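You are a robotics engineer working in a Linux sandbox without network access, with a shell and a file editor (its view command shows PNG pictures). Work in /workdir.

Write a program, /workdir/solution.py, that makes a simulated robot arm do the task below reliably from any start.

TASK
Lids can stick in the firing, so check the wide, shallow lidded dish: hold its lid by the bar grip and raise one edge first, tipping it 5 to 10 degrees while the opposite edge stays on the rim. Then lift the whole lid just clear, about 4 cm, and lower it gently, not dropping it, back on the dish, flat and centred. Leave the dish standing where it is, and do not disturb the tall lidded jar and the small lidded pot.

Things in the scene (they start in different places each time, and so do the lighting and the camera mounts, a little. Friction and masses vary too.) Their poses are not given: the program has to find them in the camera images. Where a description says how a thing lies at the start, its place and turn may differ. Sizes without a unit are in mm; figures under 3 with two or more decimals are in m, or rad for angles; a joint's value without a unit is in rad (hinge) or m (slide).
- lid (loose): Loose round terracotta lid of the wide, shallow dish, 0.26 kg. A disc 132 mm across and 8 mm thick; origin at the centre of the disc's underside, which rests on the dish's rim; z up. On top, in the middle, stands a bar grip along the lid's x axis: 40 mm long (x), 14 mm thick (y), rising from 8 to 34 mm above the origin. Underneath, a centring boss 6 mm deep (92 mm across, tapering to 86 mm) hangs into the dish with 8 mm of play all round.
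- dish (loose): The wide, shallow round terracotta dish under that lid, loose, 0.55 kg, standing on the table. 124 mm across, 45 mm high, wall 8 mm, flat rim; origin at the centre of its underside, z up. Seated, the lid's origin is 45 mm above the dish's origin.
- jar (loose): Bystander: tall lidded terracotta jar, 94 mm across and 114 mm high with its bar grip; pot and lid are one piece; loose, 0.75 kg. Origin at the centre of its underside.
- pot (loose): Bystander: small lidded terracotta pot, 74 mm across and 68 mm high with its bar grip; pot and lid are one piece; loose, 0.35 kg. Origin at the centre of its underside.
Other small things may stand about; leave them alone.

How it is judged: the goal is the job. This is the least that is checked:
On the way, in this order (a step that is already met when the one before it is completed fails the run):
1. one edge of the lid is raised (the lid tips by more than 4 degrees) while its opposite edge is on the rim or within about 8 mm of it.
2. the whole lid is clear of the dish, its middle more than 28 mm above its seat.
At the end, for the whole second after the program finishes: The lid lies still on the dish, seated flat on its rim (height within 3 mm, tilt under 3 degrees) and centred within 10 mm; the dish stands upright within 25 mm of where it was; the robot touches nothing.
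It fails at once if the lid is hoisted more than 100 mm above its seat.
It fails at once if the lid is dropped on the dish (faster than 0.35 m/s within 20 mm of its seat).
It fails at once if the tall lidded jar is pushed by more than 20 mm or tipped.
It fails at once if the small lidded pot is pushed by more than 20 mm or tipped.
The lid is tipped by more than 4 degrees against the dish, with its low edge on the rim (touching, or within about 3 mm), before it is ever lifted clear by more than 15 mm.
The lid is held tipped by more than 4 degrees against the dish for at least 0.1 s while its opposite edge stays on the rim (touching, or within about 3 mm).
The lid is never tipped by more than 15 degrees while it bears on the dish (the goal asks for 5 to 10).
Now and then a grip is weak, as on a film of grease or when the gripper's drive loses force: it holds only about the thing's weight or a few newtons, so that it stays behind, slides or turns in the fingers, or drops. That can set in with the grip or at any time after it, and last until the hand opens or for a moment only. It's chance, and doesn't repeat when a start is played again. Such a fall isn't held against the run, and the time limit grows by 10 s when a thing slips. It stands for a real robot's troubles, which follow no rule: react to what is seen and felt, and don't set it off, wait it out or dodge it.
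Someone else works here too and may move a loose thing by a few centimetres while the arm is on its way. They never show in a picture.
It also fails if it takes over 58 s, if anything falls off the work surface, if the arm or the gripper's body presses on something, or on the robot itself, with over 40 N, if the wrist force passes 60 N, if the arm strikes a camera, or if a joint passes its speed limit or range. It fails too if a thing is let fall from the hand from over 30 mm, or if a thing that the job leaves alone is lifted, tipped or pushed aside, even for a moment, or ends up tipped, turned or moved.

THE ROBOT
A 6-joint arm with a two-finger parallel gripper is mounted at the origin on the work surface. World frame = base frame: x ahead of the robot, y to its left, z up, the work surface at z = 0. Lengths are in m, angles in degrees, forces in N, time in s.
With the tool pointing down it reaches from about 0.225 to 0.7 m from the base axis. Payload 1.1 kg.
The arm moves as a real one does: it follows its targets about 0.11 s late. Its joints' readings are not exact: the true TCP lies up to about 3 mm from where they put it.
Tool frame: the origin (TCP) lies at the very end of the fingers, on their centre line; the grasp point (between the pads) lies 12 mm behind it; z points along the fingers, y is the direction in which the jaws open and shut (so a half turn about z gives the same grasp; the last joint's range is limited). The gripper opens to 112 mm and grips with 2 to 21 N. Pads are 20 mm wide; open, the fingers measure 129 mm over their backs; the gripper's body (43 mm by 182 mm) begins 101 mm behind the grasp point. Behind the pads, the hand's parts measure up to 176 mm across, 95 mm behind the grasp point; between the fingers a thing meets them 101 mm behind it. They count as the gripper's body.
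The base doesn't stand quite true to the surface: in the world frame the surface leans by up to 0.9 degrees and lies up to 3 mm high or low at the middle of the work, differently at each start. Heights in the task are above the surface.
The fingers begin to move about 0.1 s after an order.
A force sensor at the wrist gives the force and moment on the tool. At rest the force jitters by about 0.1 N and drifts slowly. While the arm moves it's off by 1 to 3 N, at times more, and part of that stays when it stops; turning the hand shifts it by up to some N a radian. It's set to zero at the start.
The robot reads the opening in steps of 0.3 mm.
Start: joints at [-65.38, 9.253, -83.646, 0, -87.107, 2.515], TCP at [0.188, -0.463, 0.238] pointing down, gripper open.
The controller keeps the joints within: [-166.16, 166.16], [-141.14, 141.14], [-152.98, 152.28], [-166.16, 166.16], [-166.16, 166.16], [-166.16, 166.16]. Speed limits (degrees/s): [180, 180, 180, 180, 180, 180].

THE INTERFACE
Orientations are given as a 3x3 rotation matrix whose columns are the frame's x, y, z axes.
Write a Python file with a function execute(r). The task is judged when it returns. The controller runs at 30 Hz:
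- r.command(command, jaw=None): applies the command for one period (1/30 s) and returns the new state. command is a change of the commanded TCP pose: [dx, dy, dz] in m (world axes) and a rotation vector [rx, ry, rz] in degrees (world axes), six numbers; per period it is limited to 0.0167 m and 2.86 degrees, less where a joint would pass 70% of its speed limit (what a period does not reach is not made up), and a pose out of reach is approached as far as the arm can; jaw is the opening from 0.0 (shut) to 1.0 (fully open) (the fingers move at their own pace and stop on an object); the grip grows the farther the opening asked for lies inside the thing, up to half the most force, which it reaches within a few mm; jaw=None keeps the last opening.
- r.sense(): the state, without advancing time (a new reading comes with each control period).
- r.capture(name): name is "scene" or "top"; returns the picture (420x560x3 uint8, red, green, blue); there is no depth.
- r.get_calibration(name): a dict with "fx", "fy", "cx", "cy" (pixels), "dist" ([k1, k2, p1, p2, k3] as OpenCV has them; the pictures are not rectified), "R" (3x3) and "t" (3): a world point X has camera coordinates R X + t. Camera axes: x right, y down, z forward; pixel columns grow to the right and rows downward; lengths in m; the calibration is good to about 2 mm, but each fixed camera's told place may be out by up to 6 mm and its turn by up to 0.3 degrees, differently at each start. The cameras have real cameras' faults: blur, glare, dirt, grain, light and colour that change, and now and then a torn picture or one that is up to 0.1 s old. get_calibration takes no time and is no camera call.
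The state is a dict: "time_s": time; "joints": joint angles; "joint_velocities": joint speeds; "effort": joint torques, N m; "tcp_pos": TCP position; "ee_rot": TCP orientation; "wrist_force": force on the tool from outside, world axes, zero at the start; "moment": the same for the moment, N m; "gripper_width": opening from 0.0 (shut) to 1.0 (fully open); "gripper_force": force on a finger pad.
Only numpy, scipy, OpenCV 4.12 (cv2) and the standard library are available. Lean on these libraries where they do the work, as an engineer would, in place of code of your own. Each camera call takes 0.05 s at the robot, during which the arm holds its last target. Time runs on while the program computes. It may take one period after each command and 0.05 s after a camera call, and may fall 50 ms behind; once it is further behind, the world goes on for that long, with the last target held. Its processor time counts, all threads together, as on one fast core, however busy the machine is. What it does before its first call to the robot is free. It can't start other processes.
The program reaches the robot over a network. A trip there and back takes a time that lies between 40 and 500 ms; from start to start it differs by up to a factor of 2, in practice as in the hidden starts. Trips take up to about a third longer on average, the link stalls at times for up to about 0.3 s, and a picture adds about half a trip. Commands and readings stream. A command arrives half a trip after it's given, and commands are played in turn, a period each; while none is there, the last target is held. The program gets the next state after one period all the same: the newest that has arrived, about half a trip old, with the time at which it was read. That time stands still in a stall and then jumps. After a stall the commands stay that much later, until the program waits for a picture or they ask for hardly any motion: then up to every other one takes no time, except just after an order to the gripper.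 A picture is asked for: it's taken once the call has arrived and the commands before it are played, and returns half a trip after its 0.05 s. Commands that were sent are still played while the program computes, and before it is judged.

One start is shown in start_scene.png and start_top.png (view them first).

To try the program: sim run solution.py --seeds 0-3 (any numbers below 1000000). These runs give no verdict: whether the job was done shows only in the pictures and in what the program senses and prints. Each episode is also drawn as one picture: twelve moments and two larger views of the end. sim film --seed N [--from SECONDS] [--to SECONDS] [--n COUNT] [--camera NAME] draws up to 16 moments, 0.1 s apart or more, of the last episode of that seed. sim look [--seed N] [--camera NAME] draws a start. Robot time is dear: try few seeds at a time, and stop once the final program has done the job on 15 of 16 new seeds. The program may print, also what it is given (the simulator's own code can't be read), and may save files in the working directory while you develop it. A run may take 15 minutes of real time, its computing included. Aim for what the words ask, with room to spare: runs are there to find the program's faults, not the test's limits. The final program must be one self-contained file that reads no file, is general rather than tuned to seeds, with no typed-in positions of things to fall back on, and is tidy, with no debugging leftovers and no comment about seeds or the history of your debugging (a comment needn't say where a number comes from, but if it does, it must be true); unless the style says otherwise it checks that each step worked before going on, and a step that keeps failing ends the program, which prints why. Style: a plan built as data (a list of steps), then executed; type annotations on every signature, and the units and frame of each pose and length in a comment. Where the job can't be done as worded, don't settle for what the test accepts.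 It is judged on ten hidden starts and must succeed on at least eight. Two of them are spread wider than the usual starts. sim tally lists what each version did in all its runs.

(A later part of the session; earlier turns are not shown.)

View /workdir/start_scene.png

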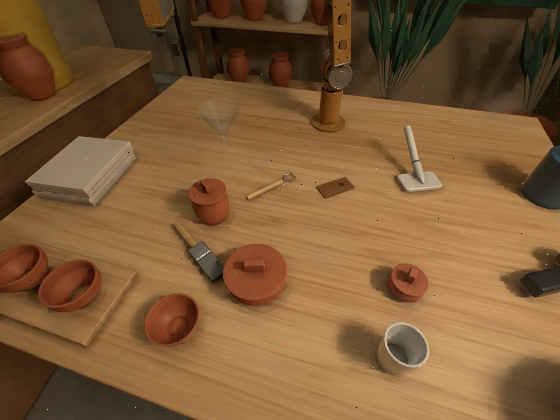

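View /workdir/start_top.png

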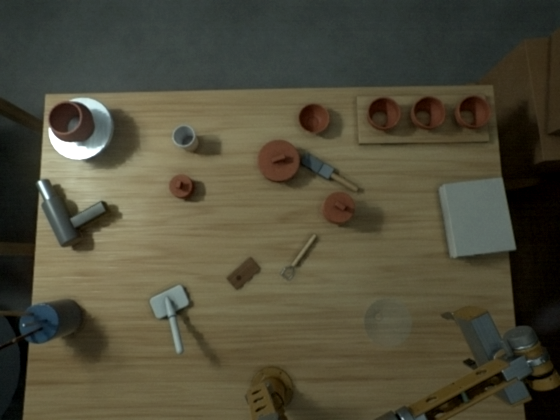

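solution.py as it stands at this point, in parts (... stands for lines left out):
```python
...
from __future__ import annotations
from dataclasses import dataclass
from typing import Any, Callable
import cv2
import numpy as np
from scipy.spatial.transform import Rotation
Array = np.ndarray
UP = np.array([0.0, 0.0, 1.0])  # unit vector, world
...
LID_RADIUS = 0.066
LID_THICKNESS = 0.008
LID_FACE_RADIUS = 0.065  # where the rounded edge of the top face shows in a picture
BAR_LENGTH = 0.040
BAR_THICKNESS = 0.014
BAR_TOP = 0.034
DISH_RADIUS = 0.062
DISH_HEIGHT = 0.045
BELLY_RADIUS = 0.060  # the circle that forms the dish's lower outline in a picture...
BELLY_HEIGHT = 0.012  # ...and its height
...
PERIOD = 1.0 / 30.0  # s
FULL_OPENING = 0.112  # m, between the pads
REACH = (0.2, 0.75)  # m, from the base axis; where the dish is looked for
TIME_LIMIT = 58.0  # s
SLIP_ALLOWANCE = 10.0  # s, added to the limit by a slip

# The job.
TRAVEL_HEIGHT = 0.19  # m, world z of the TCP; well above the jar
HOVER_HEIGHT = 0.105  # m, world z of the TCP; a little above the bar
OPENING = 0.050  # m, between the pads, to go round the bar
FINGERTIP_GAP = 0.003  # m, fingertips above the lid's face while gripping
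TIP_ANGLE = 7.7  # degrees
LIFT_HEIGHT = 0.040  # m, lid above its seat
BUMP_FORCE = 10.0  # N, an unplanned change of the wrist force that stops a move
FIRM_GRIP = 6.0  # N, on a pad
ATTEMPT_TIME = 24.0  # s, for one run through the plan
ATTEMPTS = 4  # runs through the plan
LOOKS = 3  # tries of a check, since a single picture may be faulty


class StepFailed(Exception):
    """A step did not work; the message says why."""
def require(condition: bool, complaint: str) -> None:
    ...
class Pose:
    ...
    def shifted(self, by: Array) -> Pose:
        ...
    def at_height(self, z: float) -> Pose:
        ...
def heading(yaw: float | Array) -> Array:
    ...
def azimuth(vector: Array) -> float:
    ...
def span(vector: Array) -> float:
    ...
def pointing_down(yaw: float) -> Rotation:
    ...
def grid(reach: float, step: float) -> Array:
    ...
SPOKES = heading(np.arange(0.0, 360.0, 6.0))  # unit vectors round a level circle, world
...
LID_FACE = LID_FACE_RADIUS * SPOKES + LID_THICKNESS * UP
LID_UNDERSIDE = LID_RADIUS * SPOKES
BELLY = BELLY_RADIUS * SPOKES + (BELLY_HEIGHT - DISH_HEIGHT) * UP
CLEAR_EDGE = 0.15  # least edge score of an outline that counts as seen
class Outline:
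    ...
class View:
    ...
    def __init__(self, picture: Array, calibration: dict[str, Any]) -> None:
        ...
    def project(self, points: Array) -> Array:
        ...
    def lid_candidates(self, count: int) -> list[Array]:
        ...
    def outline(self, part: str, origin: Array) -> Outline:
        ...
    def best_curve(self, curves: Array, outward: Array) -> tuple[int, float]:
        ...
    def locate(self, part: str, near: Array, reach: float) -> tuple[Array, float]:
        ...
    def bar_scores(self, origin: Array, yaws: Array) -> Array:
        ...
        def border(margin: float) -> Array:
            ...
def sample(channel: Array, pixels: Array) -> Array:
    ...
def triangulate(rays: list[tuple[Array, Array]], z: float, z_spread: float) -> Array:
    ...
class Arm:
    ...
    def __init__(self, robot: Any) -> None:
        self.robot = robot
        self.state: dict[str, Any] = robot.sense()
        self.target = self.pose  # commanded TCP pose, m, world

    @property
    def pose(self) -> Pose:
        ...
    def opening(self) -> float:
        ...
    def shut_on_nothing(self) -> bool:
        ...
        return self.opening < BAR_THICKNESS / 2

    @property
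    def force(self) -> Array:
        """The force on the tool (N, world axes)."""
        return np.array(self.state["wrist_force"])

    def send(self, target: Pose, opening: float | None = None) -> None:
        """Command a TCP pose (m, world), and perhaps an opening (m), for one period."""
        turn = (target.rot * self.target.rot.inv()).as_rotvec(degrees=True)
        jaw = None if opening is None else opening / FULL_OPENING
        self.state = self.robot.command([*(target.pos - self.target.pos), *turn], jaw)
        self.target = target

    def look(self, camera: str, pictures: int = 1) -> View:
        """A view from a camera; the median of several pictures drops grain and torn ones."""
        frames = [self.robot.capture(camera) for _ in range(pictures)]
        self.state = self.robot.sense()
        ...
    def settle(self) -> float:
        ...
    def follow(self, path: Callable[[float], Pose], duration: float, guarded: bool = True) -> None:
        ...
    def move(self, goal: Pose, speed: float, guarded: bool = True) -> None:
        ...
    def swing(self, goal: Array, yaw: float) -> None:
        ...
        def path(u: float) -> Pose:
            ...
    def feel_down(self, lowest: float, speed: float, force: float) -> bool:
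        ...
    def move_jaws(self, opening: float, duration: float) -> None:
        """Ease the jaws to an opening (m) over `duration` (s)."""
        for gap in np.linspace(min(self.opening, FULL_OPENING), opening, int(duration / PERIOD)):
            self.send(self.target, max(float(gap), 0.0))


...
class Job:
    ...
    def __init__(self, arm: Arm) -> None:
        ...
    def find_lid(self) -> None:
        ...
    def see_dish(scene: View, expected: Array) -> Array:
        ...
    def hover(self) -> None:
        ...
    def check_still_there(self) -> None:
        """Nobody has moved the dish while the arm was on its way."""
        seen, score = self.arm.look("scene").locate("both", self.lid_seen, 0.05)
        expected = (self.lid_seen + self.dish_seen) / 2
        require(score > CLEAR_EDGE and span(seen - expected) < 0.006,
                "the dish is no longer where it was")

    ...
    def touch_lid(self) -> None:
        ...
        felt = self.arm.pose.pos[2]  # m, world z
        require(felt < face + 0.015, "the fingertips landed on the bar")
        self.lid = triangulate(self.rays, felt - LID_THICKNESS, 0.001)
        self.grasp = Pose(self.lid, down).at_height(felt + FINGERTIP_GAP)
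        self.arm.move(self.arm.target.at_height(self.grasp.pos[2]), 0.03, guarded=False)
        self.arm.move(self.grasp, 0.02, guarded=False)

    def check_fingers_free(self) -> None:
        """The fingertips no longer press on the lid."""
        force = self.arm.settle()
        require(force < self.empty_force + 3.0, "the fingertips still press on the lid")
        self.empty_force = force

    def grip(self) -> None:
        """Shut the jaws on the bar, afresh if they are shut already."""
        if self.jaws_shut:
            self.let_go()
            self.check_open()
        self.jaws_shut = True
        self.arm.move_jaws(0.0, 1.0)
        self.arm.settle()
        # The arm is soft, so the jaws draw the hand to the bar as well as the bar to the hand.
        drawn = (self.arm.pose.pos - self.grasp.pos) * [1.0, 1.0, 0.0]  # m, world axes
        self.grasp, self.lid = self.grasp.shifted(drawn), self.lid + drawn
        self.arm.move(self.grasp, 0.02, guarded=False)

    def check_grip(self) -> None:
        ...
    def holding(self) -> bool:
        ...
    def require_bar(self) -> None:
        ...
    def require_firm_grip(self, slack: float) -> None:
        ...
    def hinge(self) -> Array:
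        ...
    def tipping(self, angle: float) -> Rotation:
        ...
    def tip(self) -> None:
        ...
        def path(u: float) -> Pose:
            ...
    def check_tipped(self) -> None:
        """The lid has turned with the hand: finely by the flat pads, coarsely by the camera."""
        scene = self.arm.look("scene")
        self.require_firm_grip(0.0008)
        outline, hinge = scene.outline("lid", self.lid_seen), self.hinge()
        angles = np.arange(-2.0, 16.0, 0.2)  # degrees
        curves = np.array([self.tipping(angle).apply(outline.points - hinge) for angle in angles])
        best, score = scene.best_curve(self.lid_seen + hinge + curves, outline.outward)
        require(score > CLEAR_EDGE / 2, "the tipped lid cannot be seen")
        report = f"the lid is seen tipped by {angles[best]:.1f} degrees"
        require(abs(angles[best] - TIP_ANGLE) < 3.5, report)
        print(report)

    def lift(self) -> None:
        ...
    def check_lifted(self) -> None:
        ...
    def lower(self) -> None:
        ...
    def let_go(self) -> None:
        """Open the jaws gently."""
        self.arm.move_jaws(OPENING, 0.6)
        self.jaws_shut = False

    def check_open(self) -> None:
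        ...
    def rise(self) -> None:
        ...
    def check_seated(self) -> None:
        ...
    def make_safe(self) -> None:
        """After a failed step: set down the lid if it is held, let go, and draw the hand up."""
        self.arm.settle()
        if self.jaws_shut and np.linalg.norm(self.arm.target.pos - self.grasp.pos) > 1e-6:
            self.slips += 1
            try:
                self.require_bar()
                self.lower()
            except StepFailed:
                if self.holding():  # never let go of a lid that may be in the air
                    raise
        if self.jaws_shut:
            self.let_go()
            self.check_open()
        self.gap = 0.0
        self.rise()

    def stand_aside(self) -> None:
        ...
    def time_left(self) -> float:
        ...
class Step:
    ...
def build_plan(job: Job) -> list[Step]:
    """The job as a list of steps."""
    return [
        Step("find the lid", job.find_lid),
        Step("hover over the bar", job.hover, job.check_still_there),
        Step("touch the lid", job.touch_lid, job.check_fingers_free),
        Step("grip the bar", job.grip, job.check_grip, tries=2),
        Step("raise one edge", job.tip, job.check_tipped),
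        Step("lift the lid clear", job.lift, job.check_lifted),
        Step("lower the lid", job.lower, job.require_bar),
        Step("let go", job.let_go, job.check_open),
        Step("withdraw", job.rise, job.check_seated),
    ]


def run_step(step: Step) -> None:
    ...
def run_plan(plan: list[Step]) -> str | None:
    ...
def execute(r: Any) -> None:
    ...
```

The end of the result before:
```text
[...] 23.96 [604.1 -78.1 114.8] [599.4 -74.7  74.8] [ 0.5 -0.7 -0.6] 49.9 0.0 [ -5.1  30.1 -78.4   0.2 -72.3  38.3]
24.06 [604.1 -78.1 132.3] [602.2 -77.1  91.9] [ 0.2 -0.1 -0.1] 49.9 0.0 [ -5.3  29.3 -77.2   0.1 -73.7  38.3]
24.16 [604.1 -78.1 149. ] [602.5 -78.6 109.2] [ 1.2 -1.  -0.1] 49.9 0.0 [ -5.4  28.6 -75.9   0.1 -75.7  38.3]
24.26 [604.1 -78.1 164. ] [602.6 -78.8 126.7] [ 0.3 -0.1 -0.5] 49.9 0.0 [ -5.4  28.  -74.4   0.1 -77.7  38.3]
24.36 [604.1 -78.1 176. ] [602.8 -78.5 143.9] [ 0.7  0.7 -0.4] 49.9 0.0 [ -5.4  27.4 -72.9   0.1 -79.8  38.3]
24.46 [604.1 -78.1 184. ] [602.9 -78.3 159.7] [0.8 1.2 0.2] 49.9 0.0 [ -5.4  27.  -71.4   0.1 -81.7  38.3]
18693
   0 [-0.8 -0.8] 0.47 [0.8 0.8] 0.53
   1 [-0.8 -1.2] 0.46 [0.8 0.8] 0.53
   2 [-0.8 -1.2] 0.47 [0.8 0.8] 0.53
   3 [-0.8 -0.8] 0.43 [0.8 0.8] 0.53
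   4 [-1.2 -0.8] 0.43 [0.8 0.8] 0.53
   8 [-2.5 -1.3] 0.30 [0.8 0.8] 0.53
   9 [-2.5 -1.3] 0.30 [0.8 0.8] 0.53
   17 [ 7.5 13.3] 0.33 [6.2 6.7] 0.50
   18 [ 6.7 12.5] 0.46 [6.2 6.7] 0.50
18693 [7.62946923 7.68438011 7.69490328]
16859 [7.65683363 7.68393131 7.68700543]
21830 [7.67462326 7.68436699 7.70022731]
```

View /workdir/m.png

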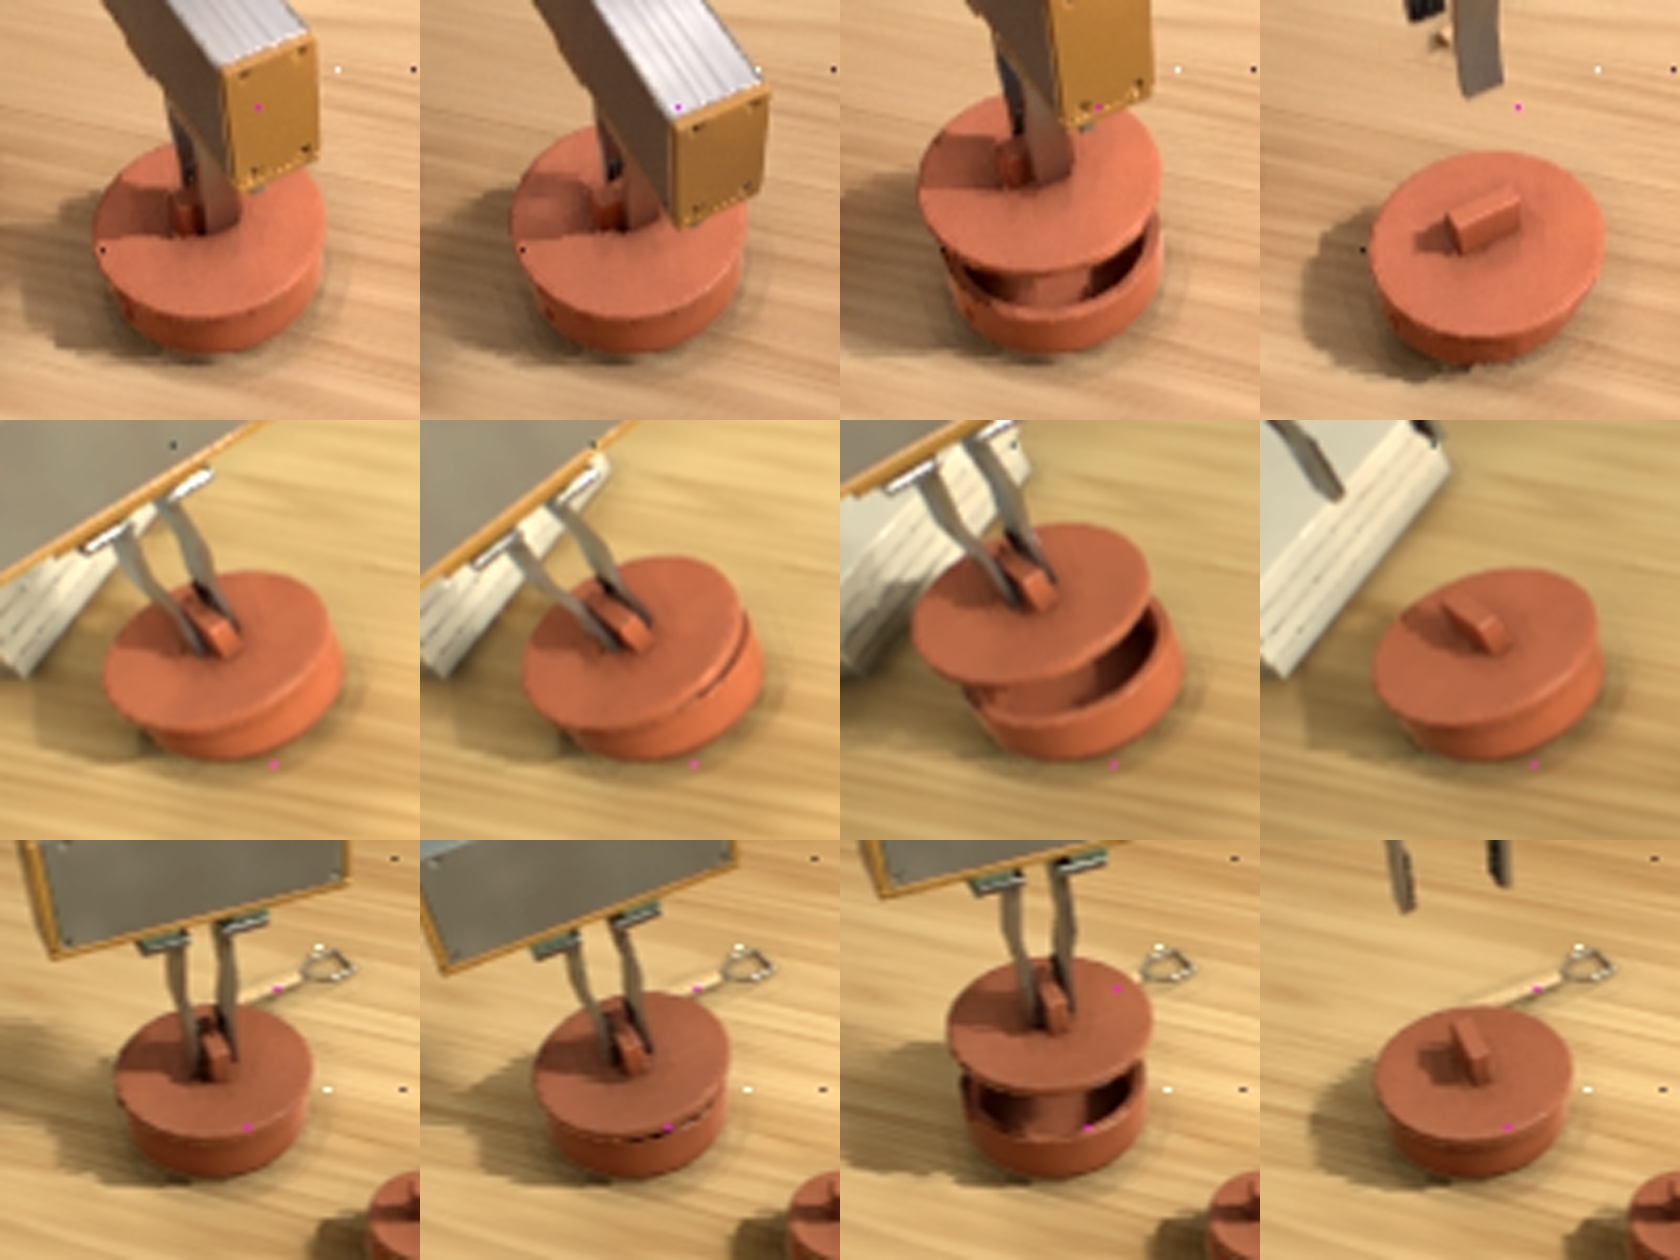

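```bash
cd /workdir; cat > ed.py <<'E'
s=open('solution.py').read()
def R(a,b):
    global s
    assert s.count(a)==1,a
    s=s.replace(a,b)
R('''        """Open the jaws gently."""
        self.arm.move_jaws(OPENING, 0.6)
''','''        """Loosen the jaws, then rise a little before opening, so no fingertip drags the lid."""
        self.arm.move_jaws(self.arm.opening + 0.004, 0.35)
        self.arm.move(self.arm.target.shifted(0.007 * UP), 0.02, guarded=False)
        self.arm.move_jaws(OPENING, 0.4)
''')
R('''        for gap in np.linspace(min(self.opening, FULL_OPENING), opening, int(duration / PERIOD)):
            self.send(self.target, max(float(gap), 0.0))
''','''        for gap in np.linspace(self.opening, opening, int(duration / PERIOD) + 1)[1:]:
            self.send(self.target, float(gap))
''')
R('''        """Ease the jaws to an opening (m) over `duration` (s)."""
        for gap in np.linspace(self.opening,''','''        """Ease the jaws to an opening (m) over `duration` (s)."""
        for gap in np.linspace(max(self.opening, self.asked_opening),''')
R('''        jaw = None if opening is None else opening / FULL_OPENING
        self.state = self.robot.command([*(target.pos - self.target.pos), *turn], jaw)
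''','''        self.state = self.robot.command([*(target.pos - self.target.pos), *turn], jaw)
''')
R('''    def send(self, target: Pose, opening: float | None = None) -> None:
        """Command a TCP pose (m, world), and perhaps an opening (m), for one period."""
''','''    def send(self, target: Pose, opening: float | None = None) -> None:
        """Command a TCP pose (m, world), and perhaps an opening (m), for one period."""
        jaw = None
        if opening is not None:
            self.asked_opening, jaw = opening, opening / FULL_OPENING
''')
R('''        self.target = self.pose  # commanded TCP pose, m, world
''','''        self.target = self.pose  # commanded TCP pose, m, world
        self.asked_opening = FULL_OPENING  # m, commanded gap between the pads
''')
R('''        for gap in np.linspace(max(self.opening, self.asked_opening), opening, int(duration / PERIOD) + 1)[1:]:
''','''        start = self.asked_opening if self.asked_opening > 0.0 else self.opening  # m
        for gap in np.linspace(start, opening, int(duration / PERIOD) + 1)[1:]:
''')
R('''            self.check_open()
        self.jaws_shut = True
''','''            self.check_open()
            self.arm.move(self.grasp, 0.02)
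        self.jaws_shut = True
''')
open('solution.py','w').write(s)
E
python3 ed.py; cat >> dbg.py <<'E'
        if step.name.startswith('find'): job._d=job.dish_seen
        if step.name.startswith('withdraw'): print('   dish moved %.1f'%(1e3*span(job.see_dish(a.look('scene'),job.dish_seen)-job._d)))
E
cat solution.py dbg.py logwrap.py > dev.py; sim run dev.py --seeds 35-42 | grep -v drawn
```

```text
seed 35: ran (28.01 s, 0.13 s of it while the program computed)
  peaks (forces smoothed over 0.04 s; joint_speed as a share of its limit): {'wrist_N': 8.97, 'joint_speed': 0.23}
  printed:
    lid at [ 0.51  -0.207] m, bar at 17 degrees
       [find the l] t=1.9 dz=0.0 Fz=0.0 w=112.1 g=0.0 
       [hover over] t=5.4 dz=-127.4 Fz=0.1 w=49.9 g=0.0 
       [touch the ] t=10.5 dz=-0.4 Fz=-0.0 w=49.9 g=0.0 lidz 45.7
       [grip the b] t=13.5 dz=0.2 Fz=-1.2 w=14.1 g=10.4 offc [ 0.7 -4. ] shift -5.0
    the lid is seen tipped by 6.4 degrees
       [raise one ] t=16.3 dz=7.9 Fz=1.0 w=14.1 g=10.6 
    the lid is seen lifted by 39 mm
       [lift the l] t=18.4 dz=39.9 Fz=-2.5 w=14.1 g=10.4 
       [lower the ] t=23.2 dz=-0.2 Fz=6.9 w=14.1 g=10.5 
       [let go    ] t=24.9 dz=7.2 Fz=0.3 w=49.9 g=0.0 
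    the lid is seen 0.4 mm off centre
       [withdraw  ] t=26.3 dz=133.1 Fz=-0.0 w=49.9 g=0.0 
       dish moved 0.0
    Done: the lid was tipped, lifted clear and seated again.
    log 17441
seed 36: ran (29.05 s, 0.14 s of it while the program computed)
  peaks (forces smoothed over 0.04 s; joint_speed as a share of its limit): {'wrist_N': 7.39, 'joint_speed': 0.19}
  printed:
    lid at [0.585 0.361] m, bar at 62 degrees
       [find the l] t=1.4 dz=0.0 Fz=-0.1 w=112.1 g=0.0 
       [hover over] t=7.5 dz=-127.4 Fz=0.0 w=49.9 g=0.0 
       [touch the ] t=12.3 dz=-1.3 Fz=-0.1 w=49.9 g=0.0 lidz 46.7
       [grip the b] t=14.9 dz=-0.0 Fz=-1.3 w=14.1 g=10.5 offc [ 3.6 -3.4] shift 1.8
    the lid is seen tipped by 8.6 degrees
       [raise one ] t=18.0 dz=6.7 Fz=1.5 w=14.1 g=10.5 
    the lid is seen lifted by 40 mm
       [lift the l] t=19.9 dz=39.7 Fz=-2.8 w=14.1 g=10.5 
       [lower the ] t=24.5 dz=-0.3 Fz=6.0 w=14.1 g=10.6 
       [let go    ] t=26.1 dz=7.0 Fz=0.2 w=49.9 g=0.0 
    the lid is seen 0.9 mm off centre
       [withdraw  ] t=27.5 dz=133.1 Fz=0.4 w=49.9 g=0.0 
       dish moved 0.4
    Done: the lid was tipped, lifted clear and seated again.
    log 16180
seed 37: ran (26.92 s, 0.18 s of it while the program computed)
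  peaks (forces smoothed over 0.04 s; joint_speed as a share of its limit): {'wrist_N': 7.58, 'joint_speed': 0.2}
  printed:
    lid at [ 0.637 -0.051] m, bar at 1 degrees
       [find the l] t=1.2 dz=0.0 Fz=-0.2 w=112.1 g=0.0 
       [hover over] t=5.5 dz=-127.5 Fz=-0.0 w=49.9 g=0.0 
       [touch the ] t=10.4 dz=-1.4 Fz=-0.1 w=49.9 g=0.0 lidz 45.4
       [grip the b] t=12.9 dz=-0.0 Fz=-0.2 w=14.1 g=10.5 offc [3.3 1.4] shift -0.2
    the lid is seen tipped by 6.6 degrees
       [raise one ] t=16.0 dz=7.1 Fz=0.1 w=14.1 g=10.5 
    the lid is seen lifted by 39 mm
       [lift the l] t=17.8 dz=39.9 Fz=-2.8 w=14.1 g=10.5 
       [lower the ] t=22.5 dz=-0.0 Fz=5.5 w=14.1 g=10.6 
       [let go    ] t=24.1 dz=7.4 Fz=-0.1 w=49.9 g=0.0 
    the lid is seen 0.4 mm off centre
       [withdraw  ] t=25.4 dz=133.5 Fz=0.0 w=49.9 g=0.0 
       dish moved 0.0
    Done: the lid was tipped, lifted clear and seated again.
    log 16722
seed 38: ran (28.72 s, 0.15 s of it while the program computed)
  peaks (forces smoothed over 0.04 s; joint_speed as a share of its limit): {'wrist_N': 8.93, 'joint_speed': 0.28}
  printed:
    lid at [0.55  0.071] m, bar at -83 degrees
       [find the l] t=1.8 dz=0.1 Fz=0.4 w=112.1 g=0.0 
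       [hover over] t=6.3 dz=-124.2 Fz=-0.1 w=49.9 g=0.0 
       [touch the ] t=11.7 dz=-0.7 Fz=0.0 w=49.9 g=0.0 lidz 45.6
       [grip the b] t=14.6 dz=0.1 Fz=-2.0 w=14.1 g=10.4 offc [ 0.2 -1.3] shift -0.6
    the lid is seen tipped by 7.0 degrees
       [raise one ] t=17.3 dz=7.8 Fz=0.6 w=14.1 g=10.5 
    the lid is seen lifted by 40 mm
       [lift the l] t=19.3 dz=39.8 Fz=-2.4 w=14.1 g=10.4 
       [lower the ] t=23.9 dz=-0.0 Fz=7.5 w=14.1 g=10.5 
       [let go    ] t=25.7 dz=7.4 Fz=0.0 w=49.9 g=0.0 
    the lid is seen 0.9 mm off centre
       [withdraw  ] t=27.0 dz=133.3 Fz=0.1 w=49.9 g=0.0 
       dish moved 0.0
    Done: the lid was tipped, lifted clear and seated again.
    log 18959
seed 39: ran (27.77 s, 0.14 s of it while the program computed)
  peaks (forces smoothed over 0.04 s; joint_speed as a share of its limit): {'wrist_N': 7.24, 'joint_speed': 0.23}
  printed:
    lid at [0.573 0.184] m, bar at -3 degrees
       [find the l] t=1.3 dz=-0.0 Fz=-0.0 w=112.1 g=0.0 
       [hover over] t=6.3 dz=-127.6 Fz=-0.0 w=49.9 g=0.0 
       [touch the ] t=10.6 dz=-0.1 Fz=0.0 w=49.9 g=0.0 lidz 50.4
       [grip the b] t=13.2 dz=-0.1 Fz=-0.4 w=14.1 g=10.5 offc [-1.3 -1. ] shift 1.4
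    the lid is seen tipped by 6.2 degrees
       [raise one ] t=16.8 dz=6.1 Fz=1.4 w=14.1 g=10.6 
    the lid is seen lifted by 40 mm
       [lift the l] t=18.8 dz=39.9 Fz=-3.2 w=14.1 g=10.5 
       [lower the ] t=23.3 dz=-0.3 Fz=5.9 w=14.1 g=10.6 
       [let go    ] t=24.9 dz=7.1 Fz=-0.4 w=49.9 g=0.0 
    the lid is seen 0.4 mm off centre
       [withdraw  ] t=26.2 dz=128.3 Fz=0.3 w=49.9 g=0.0 
       dish moved 0.0
    Done: the lid was tipped, lifted clear and seated again.
    log 13961
seed 40: ran (27.44 s, 0.15 s of it while the program computed)
  peaks (forces smoothed over 0.04 s; joint_speed as a share of its limit): {'wrist_N': 7.52, 'joint_speed': 0.23}
  printed:
    lid at [0.527 0.254] m, bar at 47 degrees
       [find the l] t=1.2 dz=0.0 Fz=0.0 w=112.1 g=0.0 
       [hover over] t=6.4 dz=-127.5 Fz=-0.0 w=49.9 g=0.0 
       [touch the ] t=11.1 dz=-0.8 Fz=-0.1 w=49.9 g=0.0 lidz 45.7
       [grip the b] t=13.6 dz=-0.1 Fz=-1.6 w=14.6 g=10.1 offc [ 1.6 -1.2] shift 0.6
    the lid is seen tipped by 6.8 degrees
       [raise one ] t=16.6 dz=7.0 Fz=0.9 w=14.1 g=10.5 
    the lid is seen lifted by 40 mm
       [lift the l] t=18.4 dz=39.8 Fz=-2.2 w=14.1 g=10.5 
       [lower the ] t=23.0 dz=-0.2 Fz=6.0 w=14.1 g=10.5 
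       [let go    ] t=24.6 dz=7.2 Fz=-0.2 w=49.9 g=0.0 
    the lid is seen 0.6 mm off centre
       [withdraw  ] t=25.9 dz=133.0 Fz=0.1 w=49.9 g=0.0 
       dish moved 0.0
    Done: the lid was tipped, lifted clear and seated again.
    log 21082
seed 41: ran (25.68 s, 0.12 s of it while the program computed)
  peaks (forces smoothed over 0.04 s; joint_speed as a share of its limit): {'wrist_N': 7.33, 'joint_speed': 0.24}
  printed:
    lid at [ 0.614 -0.189] m, bar at 46 degrees
       [find the l] t=1.3 dz=-0.0 Fz=0.0 w=112.1 g=0.0 
       [hover over] t=5.2 dz=-127.5 Fz=0.0 w=49.9 g=0.0 
       [touch the ] t=9.5 dz=-1.0 Fz=-0.1 w=49.9 g=0.0 lidz 50.9
       [grip the b] t=12.2 dz=0.1 Fz=-1.4 w=14.1 g=10.5 offc [-3.5 -1.6] shift -1.4
    the lid is seen tipped by 7.0 degrees
       [raise one ] t=14.7 dz=7.9 Fz=0.2 w=14.1 g=10.5 
    the lid is seen lifted by 40 mm
       [lift the l] t=16.5 dz=39.8 Fz=-2.2 w=14.1 g=10.4 
       [lower the ] t=21.2 dz=-0.2 Fz=6.3 w=14.1 g=10.5 
       [let go    ] t=22.8 dz=7.3 Fz=-0.0 w=49.9 g=0.0 
    the lid is seen 0.4 mm off centre
       [withdraw  ] t=24.1 dz=128.0 Fz=0.3 w=49.9 g=0.0 
       dish moved 0.0
    Done: the lid was tipped, lifted clear and seated again.
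    log 17618
seed 42: ran (26.32 s, 0.2 s of it while the program computed)
  peaks (forces smoothed over 0.04 s; joint_speed as a share of its limit): {'wrist_N': 7.79, 'joint_speed': 0.21}
  printed:
    lid at [ 0.624 -0.054] m, bar at 31 degrees
       [find the l] t=1.2 dz=0.0 Fz=0.1 w=112.1 g=0.0 
       [hover over] t=5.5 dz=-127.5 Fz=0.0 w=49.9 g=0.0 
       [touch the ] t=10.1 dz=-0.4 Fz=-0.0 w=49.9 g=0.0 lidz 48.6
       [grip the b] t=12.6 dz=-0.2 Fz=-1.8 w=14.1 g=10.4 offc [-1.  -4.9] shift 3.8
    the lid is seen tipped by 7.0 degrees
       [raise one ] t=15.5 dz=6.8 Fz=-0.4 w=14.1 g=10.5 
    the lid is seen lifted by 40 mm
       [lift the l] t=17.3 dz=39.8 Fz=-2.2 w=14.1 g=10.5 
       [lower the ] t=21.9 dz=-0.4 Fz=5.6 w=14.1 g=10.5 
       [let go    ] t=23.5 dz=7.0 Fz=-0.1 w=49.9 g=0.0 
    the lid is seen 0.6 mm off centre
       [withdraw  ] t=24.8 dz=130.3 Fz=-0.3 w=49.9 g=0.0 
       dish moved 0.0
    Done: the lid was tipped, lifted clear and seated again.
    log 21120
8 run
```

```bash
cd /workdir; cat > ed.py <<'E'
s=open('solution.py').read()
def R(a,b):
    global s
    assert s.count(a)==1,a
    s=s.replace(a,b)
R("TIP_ANGLE = 7.7  # degrees","TIP_ANGLE = 8.1  # degrees, of the hand; the lid lags it by about half a degree")
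R("ATTEMPT_TIME = 24.0","ATTEMPT_TIME = 26.0")
R('''        expected = (self.lid_seen + self.dish_seen) / 2
        require(score > CLEAR_EDGE and span(seen - expected) < 0.006,
''','''        expected = (self.lid_seen + self.dish_seen) / 2  # m, seen
        tolerance = 0.005 + span(self.lid_seen - expected)  # m
        require(score > CLEAR_EDGE and span(seen - expected) < tolerance,
''')
R('''    def check_fingers_free(self) -> None:
        """The fingertips no longer press on the lid."""
''','''    def check_round_bar(self) -> None:
        """The fingertips no longer press on the lid, and the lid is still under them."""
''')
R('''        self.empty_force = force
''','''        self.empty_force = force
        self.check_still_there()
''')
R("job.check_fingers_free","job.check_round_bar")
R("abs(angles[best] - TIP_ANGLE) < 3.5","4.5 < angles[best] < 12.0")
open('solution.py','w').write(s)
E
python3 ed.py
cat > inj.py <<'E'

_done=set()
def _once(name,pre=None,post=None):
    f=getattr(Job,name)
    def g(self):
        first=name not in _done; _done.add(name)
        if first and pre: pre(self)
        f(self)
        if first and post: post(self)
    setattr(Job,name,g)
def _loose(j): j.arm.robot.command([0]*6,0.0142/0.112)
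def _loose_then_shut(j):
    j.arm.robot.command([0]*6,0.016/0.112); c=j.arm.send; n=[0]
    def send(t,o=None):
        n[0]+=1; c(t,0.0 if n[0]==NT else o)
    j.arm.send=send
def _moved(j):
    d=np.array([.02,-.022,0]); j.lid=j.lid+d; j.lid_seen=j.lid_seen+d; j.dish_seen=j.dish_seen+d
def _off(j): j.off_centre=j.off_centre+np.array([.009,.008,0])
E
mk(){ cat solution.py dbg.py inj.py > $1; echo "$2" >> $1; cat logwrap.py >> $1; }
mk injA.py "_once('find_lid',post=_moved); _once('tip',pre=_loose)"
mk injB.py "NT=35; _once('lift',pre=_loose_then_shut)"
mk injC.py "_once('lower',pre=_off)"
mk injD.py "NT=14; _once('lift',pre=_loose_then_shut)"
(sim run injA.py --seeds 43; sim run injB.py --seeds 44; sim run injC.py --seeds 45; sim run injD.py --seeds 46) | grep -v '^1 run'
```

```text
seed 43: stopped at 58.00 s: out of time (58.0 s, 0.42 s of it while the program computed)
  peaks (forces smoothed over 0.04 s; joint_speed as a share of its limit): {'wrist_N': 8.56, 'joint_speed': 0.23}
  printed:
    lid at [0.577 0.136] m, bar at 70 degrees
       [find the l] t=1.8 dz=0.1 Fz=0.3 w=112.1 g=0.0 
       [hover over] t=7.3 dz=-124.3 Fz=-0.1 w=49.9 g=0.0 
    attempt 1 failed at 'hover over the bar': the dish is no longer where it was
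    lid at [0.577 0.136] m, bar at 73 degrees
       [find the l] t=11.9 dz=-0.0 Fz=-0.3 w=49.9 g=0.0 
       [hover over] t=15.2 dz=-128.9 Fz=0.0 w=49.9 g=0.0 
       [touch the ] t=20.3 dz=-0.8 Fz=-0.1 w=49.9 g=0.0 lidz 47.9
       [grip the b] t=23.2 dz=0.1 Fz=-0.2 w=14.1 g=10.4 offc [-1.4  0.3] shift -1.0
    the lid is seen tipped by 6.8 degrees
       [raise one ] t=26.7 dz=8.4 Fz=0.7 w=14.3 g=6.0 
       [lift the l] t=29.3 dz=39.9 Fz=0.2 w=14.1 g=0.0 
    attempt 2 failed at 'lift the lid clear': the lid is seen lifted by 1 mm
    lid at [0.575 0.135] m, bar at 76 degrees
       [find the l] t=41.1 dz=174.8 Fz=0.4 w=49.9 g=0.0 
       [hover over] t=44.3 dz=45.9 Fz=-0.4 w=49.9 g=0.0 
       [touch the ] t=49.4 dz=-0.9 Fz=-0.1 w=49.9 g=0.0 lidz 47.9
       [grip the b] t=52.2 dz=-0.1 Fz=-1.7 w=14.1 g=10.3 offc [-4.2 -0.4] shift -1.8
    the lid is seen tipped by 8.2 degrees
       [raise one ] t=55.0 dz=8.6 Fz=-0.0 w=14.1 g=10.5 
    the lid is seen lifted by 40 mm
       [lift the l] t=57.0 dz=39.6 Fz=-2.5 w=14.1 g=10.4 
       [lower the ] t=57.9 dz=29.9 Fz=-2.4 w=14.1 g=10.4 
seed 43 drawn, picture: /workdir/pics/film_46_43.png
seed 44: ran (56.0 s, 0.48 s of it while the program computed)
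  peaks (forces smoothed over 0.04 s; joint_speed as a share of its limit): {'wrist_N': 8.82, 'joint_speed': 0.23}
  printed:
    lid at [0.451 0.398] m, bar at 71 degrees
       [find the l] t=1.8 dz=0.0 Fz=0.1 w=112.1 g=0.0 
       [hover over] t=7.9 dz=-127.5 Fz=-0.2 w=49.9 g=0.0 
       [touch the ] t=14.1 dz=-0.1 Fz=-0.1 w=49.9 g=0.0 lidz 38.9
       [grip the b] t=17.1 dz=0.2 Fz=-1.3 w=14.1 g=10.4 offc [ 7.6 -2.2] shift 5.8
    the lid is seen tipped by 7.8 degrees
       [raise one ] t=19.9 dz=7.1 Fz=2.5 w=14.1 g=10.6 
       [lift the l] t=22.7 dz=39.9 Fz=-0.2 w=0.5 g=0.0 
    attempt 1 failed at 'lift the lid clear': the bar is not between the fingers
    lid at [0.456 0.396] m, bar at 74 degrees
       [find the l] t=29.1 dz=185.4 Fz=-0.1 w=49.9 g=0.0 
       [hover over] t=32.4 dz=54.9 Fz=0.1 w=49.9 g=0.0 
       [touch the ] t=38.4 dz=-0.1 Fz=-0.3 w=49.9 g=0.0 lidz 38.9
       [grip the b] t=41.4 dz=0.1 Fz=-1.5 w=14.1 g=10.4 offc [ 2.9 -0.5] shift 1.8
    the lid is seen tipped by 7.6 degrees
       [raise one ] t=44.2 dz=7.4 Fz=-1.4 w=14.1 g=10.4 
    the lid is seen lifted by 40 mm
       [lift the l] t=46.2 dz=39.8 Fz=-2.2 w=14.1 g=10.4 
       [lower the ] t=50.9 dz=-0.1 Fz=6.5 w=14.1 g=10.5 
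       [let go    ] t=52.8 dz=7.3 Fz=-0.2 w=49.9 g=0.0 
    the lid is seen 1.5 mm off centre
       [withdraw  ] t=54.2 dz=139.8 Fz=-0.3 w=49.9 g=0.0 
       dish moved 9.5
    Done: the lid was tipped, lifted clear and seated again.
    log 20251
seed 44 drawn, picture: /workdir/pics/film_47_44.png
seed 45: stopped at 58.00 s: out of time (58.0 s, 0.36 s of it while the program computed)
  peaks (forces smoothed over 0.04 s; joint_speed as a share of its limit): {'wrist_N': 7.88, 'joint_speed': 0.42}
  printed:
    lid at [ 0.588 -0.317] m, bar at -118 degrees
       [find the l] t=1.8 dz=0.0 Fz=-0.2 w=112.1 g=0.0 
       [hover over] t=5.5 dz=-127.5 Fz=-0.4 w=49.9 g=0.0 
       [touch the ] t=10.9 dz=-0.2 Fz=0.1 w=49.9 g=0.0 lidz 48.3
       [grip the b] t=13.9 dz=0.3 Fz=-1.1 w=14.1 g=10.5 offc [-1.  -3.4] shift 0.2
    the lid is seen tipped by 6.8 degrees
       [raise one ] t=17.2 dz=7.4 Fz=1.0 w=14.1 g=10.5 
    the lid is seen lifted by 39 mm
       [lift the l] t=19.3 dz=39.8 Fz=-2.3 w=14.1 g=10.5 
       [lower the ] t=24.2 dz=-0.1 Fz=6.7 w=14.1 g=10.5 
       [let go    ] t=26.0 dz=7.3 Fz=-0.0 w=49.9 g=0.0 
       [withdraw  ] t=28.0 dz=131.3 Fz=0.3 w=49.9 g=0.0 
       dish moved 0.8
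    attempt 1 failed at 'withdraw': the lid is seen 9.6 mm off centre
    lid at [ 0.582 -0.319] m, bar at -119 degrees
       [find the l] t=32.7 dz=176.2 Fz=0.2 w=49.9 g=0.0 
       [hover over] t=36.2 dz=45.7 Fz=-0.2 w=49.9 g=0.0 
       [touch the ] t=41.5 dz=-0.1 Fz=-0.1 w=49.9 g=0.0 lidz 48.4
       [grip the b] t=44.4 dz=0.3 Fz=-1.2 w=14.1 g=10.5 offc [-7.  -7.1] shift 1.0
    the lid is seen tipped by 6.6 degrees
       [raise one ] t=47.9 dz=7.8 Fz=1.6 w=14.1 g=10.6 
    the lid is seen lifted by 39 mm
       [lift the l] t=50.0 dz=39.8 Fz=-2.8 w=14.1 g=10.5 
       [lower the ] t=54.9 dz=-0.2 Fz=6.1 w=14.1 g=10.6 
       [let go    ] t=56.7 dz=7.3 Fz=-0.3 w=49.9 g=0.0 
       [withdraw  ] t=57.7 dz=109.0 Fz=0.4 w=49.9 g=0.0 
    Exception ignored in: <_io.TextIOWrapper mode='rw' encoding='UTF-8'>
    Traceback (most recent call last):
    BrokenPipeError: [Errno 32] Broken pipe
seed 45 drawn, picture: /workdir/pics/film_48_45.png
seed 46: ran (50.2 s, 0.37 s of it while the program computed)
  peaks (forces smoothed over 0.04 s; joint_speed as a share of its limit): {'wrist_N': 8.75, 'joint_speed': 0.23}
  printed:
    lid at [ 0.581 -0.125] m, bar at 42 degrees
       [find the l] t=1.8 dz=0.0 Fz=-0.1 w=112.1 g=0.0 
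       [hover over] t=5.9 dz=-127.5 Fz=-0.0 w=49.9 g=0.0 
       [touch the ] t=11.2 dz=-0.1 Fz=-0.1 w=49.9 g=0.0 lidz 46.5
       [grip the b] t=14.2 dz=0.1 Fz=-1.6 w=14.1 g=10.4 offc [-0.9 -1.5] shift 1.0
    the lid is seen tipped by 5.8 degrees
       [raise one ] t=17.0 dz=8.1 Fz=-0.8 w=14.1 g=10.5 
       [lift the l] t=17.9 dz=24.3 Fz=0.1 w=5.6 g=0.0 
    attempt 1 failed at 'lift the lid clear': the lid slipped out of the fingers
    lid at [ 0.582 -0.129] m, bar at 45 degrees
       [find the l] t=24.3 dz=177.7 Fz=0.1 w=49.9 g=0.0 
       [hover over] t=27.5 dz=47.1 Fz=0.0 w=49.9 g=0.0 
       [touch the ] t=32.7 dz=-0.2 Fz=-0.1 w=49.9 g=0.0 lidz 46.6
       [grip the b] t=35.6 dz=0.0 Fz=-2.1 w=14.1 g=10.4 offc [ 0.5 -5.5] shift 1.8
    the lid is seen tipped by 6.2 degrees
       [raise one ] t=38.4 dz=7.6 Fz=0.2 w=14.1 g=10.5 
    the lid is seen lifted by 40 mm
       [lift the l] t=40.5 dz=39.7 Fz=-2.8 w=14.1 g=10.5 
       [lower the ] t=45.3 dz=-0.1 Fz=6.5 w=14.1 g=10.5 
       [let go    ] t=47.0 dz=7.3 Fz=-0.2 w=49.9 g=0.0 
    the lid is seen 1.6 mm off centre
       [withdraw  ] t=48.4 dz=132.1 Fz=-0.2 w=49.9 g=0.0 
       dish moved 0.4
    Done: the lid was tipped, lifted clear and seated again.
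    log 24692
seed 46 drawn, picture: /workdir/pics/film_49_46.png
```

```bash
cd /workdir; cat > t8.py <<'E'
import pickle,cv2,numpy as np,sys,solution as S
np.set_printoptions(precision=1,suppress=True,linewidth=200)
L=pickle.load(open(f'logs/{sys.argv[1]}.pkl','rb')); P=[p for p in L['P'] if p[0]=='scene']
w=np.array([p[1]['gripper_width']*112 for p in P]); g=np.where(w<20)[0]
c=P[g[0]][1]['tcp_pos']*[1,1,0]+[0,0,.045]
b,_=S.View(P[0][2],L['cal']['scene']).locate('both',c,.03); T=[]
for i,p in enumerate(P):
    v=S.View(p[2],L['cal']['scene']); l,s=v.locate('lid',b,.015); d,s2=v.locate('dish',b,.015); e,s3=v.locate('both',b,.015)
    print('  ',i,'%.1f'%p[1]['time_s'],p[1]['tcp_pos']*1e3,round(w[i]),(l-b)[:2]*1e3,'%.2f'%s,(d-b)[:2]*1e3,'%.2f'%s2,(e-b)[:2]*1e3,'%.2f'%s3)
    T.append(cv2.resize(cv2.getRectSubPix(p[2],(120,120),tuple(map(float,v.project(b))))[...,::-1],(420,420),interpolation=cv2.INTER_CUBIC))
T=[T[i] for i in np.linspace(0,len(T)-1,12).astype(int)]
cv2.imwrite('m.png',np.vstack([np.hstack(T[i:i+4]) for i in (0,4,8)]))
E
python3 t8.py 20251
```

View /workdir/m.png

```text
   0 1.2 [ 188.  -460.8  235.5] 112 [ 2.5 -0.8] 0.51 [-3.3  2.5] 0.29 [0. 0.] 0.36
   1 1.5 [ 188.  -460.8  235.5] 112 [ 2.5 -0.8] 0.51 [-2.9  2.1] 0.31 [0. 0.] 0.37
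   2 1.8 [ 188.  -460.8  235.5] 112 [ 2.5 -0.8] 0.51 [-3.3  2.1] 0.29 [0. 0.] 0.36
   3 7.5 [451.8 395.6 108.2] 50 [ 2.9 -0.8] 0.45 [-2.9  2.1] 0.29 [0. 0.] 0.33
   4 7.9 [451.4 395.7 107.9] 50 [ 2.5 -0.8] 0.46 [-3.3  2.1] 0.30 [0. 0.] 0.34
   5 12.4 [451.4 398.1  47.1] 50 [ 2.9 -0.8] 0.39 [-3.3  2.1] 0.29 [0. 0.] 0.29
   6 13.7 [449.2 399.1  49. ] 50 [ 2.1 -0.4] 0.39 [-3.3  2.1] 0.31 [-0.8  0.4] 0.31
   7 14.1 [449.6 399.5  50. ] 50 [ 2.9 -0.8] 0.40 [-3.3  2.9] 0.31 [0. 0.] 0.30
   8 15.7 [446.7 399.8  50.2] 14 [ 7.9 -2.9] 0.42 [-3.3  2.1] 0.28 [ 6.3 -2.1] 0.24
   9 16.4 [446.9 400.2  50.3] 14 [ 8.3 -1.7] 0.44 [-3.3  2.1] 0.30 [ 6.7 -1.3] 0.25
   10 16.8 [446.8 400.   50.3] 14 [ 7.5 -2.1] 0.43 [-2.9  2.1] 0.27 [ 6.2 -1.3] 0.26
   11 17.1 [446.9 400.1  50.3] 14 [ 8.3 -2.1] 0.42 [-3.3  2.1] 0.29 [ 6.7 -1.3] 0.25
   12 18.8 [449.  398.9  57.3] 14 [-7.1  4.6] 0.36 [-3.8  2.5] 0.28 [-5.4  3.7] 0.31
   13 19.5 [449.  398.9  57.2] 14 [-6.7  4.2] 0.36 [-2.9  2.1] 0.29 [-4.6  3.3] 0.31
   14 19.9 [449.  398.9  57.1] 14 [-6.7  4.2] 0.33 [-2.9  1.7] 0.29 [-3.8  2.5] 0.30
   15 21.6 [446.1 399.3  90. ] 1 [ 7.9 -2.9] 0.45 [-3.3  2.1] 0.28 [ 5.8 -1.7] 0.28
   16 22.0 [446.5 399.7  90. ] 1 [ 7.5 -2.9] 0.45 [-2.9  2.1] 0.28 [ 6.3 -2.1] 0.27
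   17 22.3 [446.6 399.7  90. ] 1 [ 8.3 -2.9] 0.44 [-3.3  2.9] 0.28 [ 5.9 -1.3] 0.26
   18 22.7 [446.6 399.8  90. ] 1 [ 7.9 -2.9] 0.45 [-3.3  2.5] 0.30 [ 6.7 -2.5] 0.27
   19 23.2 [446.6 399.8  90. ] 1 [ 7.9 -2.9] 0.45 [-3.3  2.1] 0.29 [ 6.7 -2.5] 0.27
   20 24.9 [446.6 399.8  97.1] 50 [ 7.9 -2.9] 0.45 [-3.7  2.5] 0.29 [ 5.8 -2.1] 0.26
   21 28.5 [495.   59.3 235.5] 50 [ 7.9 -2.9] 0.50 [-2.9  1.7] 0.27 [ 6.3 -2.9] 0.30
   22 28.8 [495.   59.4 235.5] 50 [ 7.9 -2.9] 0.50 [-3.3  2.1] 0.29 [ 6.7 -2.5] 0.30
   23 29.1 [495.   59.3 235.5] 50 [ 7.9 -2.9] 0.50 [-3.7  1.7] 0.29 [ 6.3 -2.5] 0.30
   24 32.0 [456.  395.9 105.2] 50 [ 7.9 -2.9] 0.44 [-3.3  3.3] 0.28 [ 6.7 -2.5] 0.26
   25 32.4 [455.5 396.2 104.9] 50 [ 7.9 -2.9] 0.45 [-3.7  2.5] 0.29 [ 5.9 -1.7] 0.27
   26 36.7 [455.4 396.4  47.1] 50 [ 7.9 -2.9] 0.38 [-3.3  2.1] 0.29 [ 2.  -0.8] 0.22
   27 38.0 [453.3 397.1  48.9] 50 [ 6.7 -2.5] 0.37 [-3.3  2.1] 0.28 [ 3.7 -0.8] 0.23
   28 38.4 [453.8 397.6  50. ] 50 [ 7.5 -3.3] 0.38 [-3.3  2.1] 0.29 [ 5.8 -2.1] 0.22
   29 40.0 [448.8 399.4  50.1] 14 [10.  -2.1] 0.42 [-1.3  2.1] 0.29 [ 8.3 -1.3] 0.25
   30 40.7 [448.9 400.1  50.3] 14 [10.4 -1.7] 0.43 [-1.7  1.7] 0.29 [ 9.1 -1.2] 0.24
   31 41.0 [448.8 399.8  50.3] 14 [ 9.6 -1.7] 0.42 [-1.7  1.7] 0.29 [ 8.7 -1.2] 0.25
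   32 41.4 [448.8 399.8  50.2] 14 [ 9.6 -1.7] 0.43 [-1.3  2.1] 0.28 [ 8.7 -1.2] 0.25
   33 43.1 [451.3 398.5  57.6] 14 [-4.2  4.2] 0.34 [-1.7  2.1] 0.29 [-2.5  3.3] 0.31
   34 43.8 [451.3 398.8  57.6] 14 [-4.2  4.6] 0.33 [-1.3  2.1] 0.29 [-2.9  3.7] 0.30
   35 44.2 [451.2 399.2  57.6] 14 [-5.8  5.8] 0.34 [-1.3  2.1] 0.31 [-2.9  3.7] 0.31
   36 45.8 [448.2 399.   89.9] 14 [-12.1   5.8] 0.10 [-1.3  1.7] 0.31 [-1.2  3.3] 0.18
   37 46.2 [448.4 399.3  89.9] 14 [-9.6  6.6] 0.11 [-1.3  2.1] 0.31 [-2.1  3.7] 0.17
   38 50.5 [446.3 400.6  50. ] 14 [ 7.9 -1.3] 0.44 [-1.3  2.1] 0.30 [ 4.6 -0.4] 0.28
   39 52.7 [445.5 399.9  57.4] 50 [ 6.7 -1.3] 0.42 [-1.3  1.3] 0.30 [ 3.3 -0.8] 0.29
   40 54.2 [445.6 400.  189.9] 50 [ 7.5 -1.3] 0.50 [-1.7  1.7] 0.30 [ 4.6 -0.8] 0.32
   41 54.6 [445.4 399.9 189.9] 50 [ 7.1 -1.3] 0.50 [-2.1  2.1] 0.31 [ 4.6 -0.8] 0.32
```

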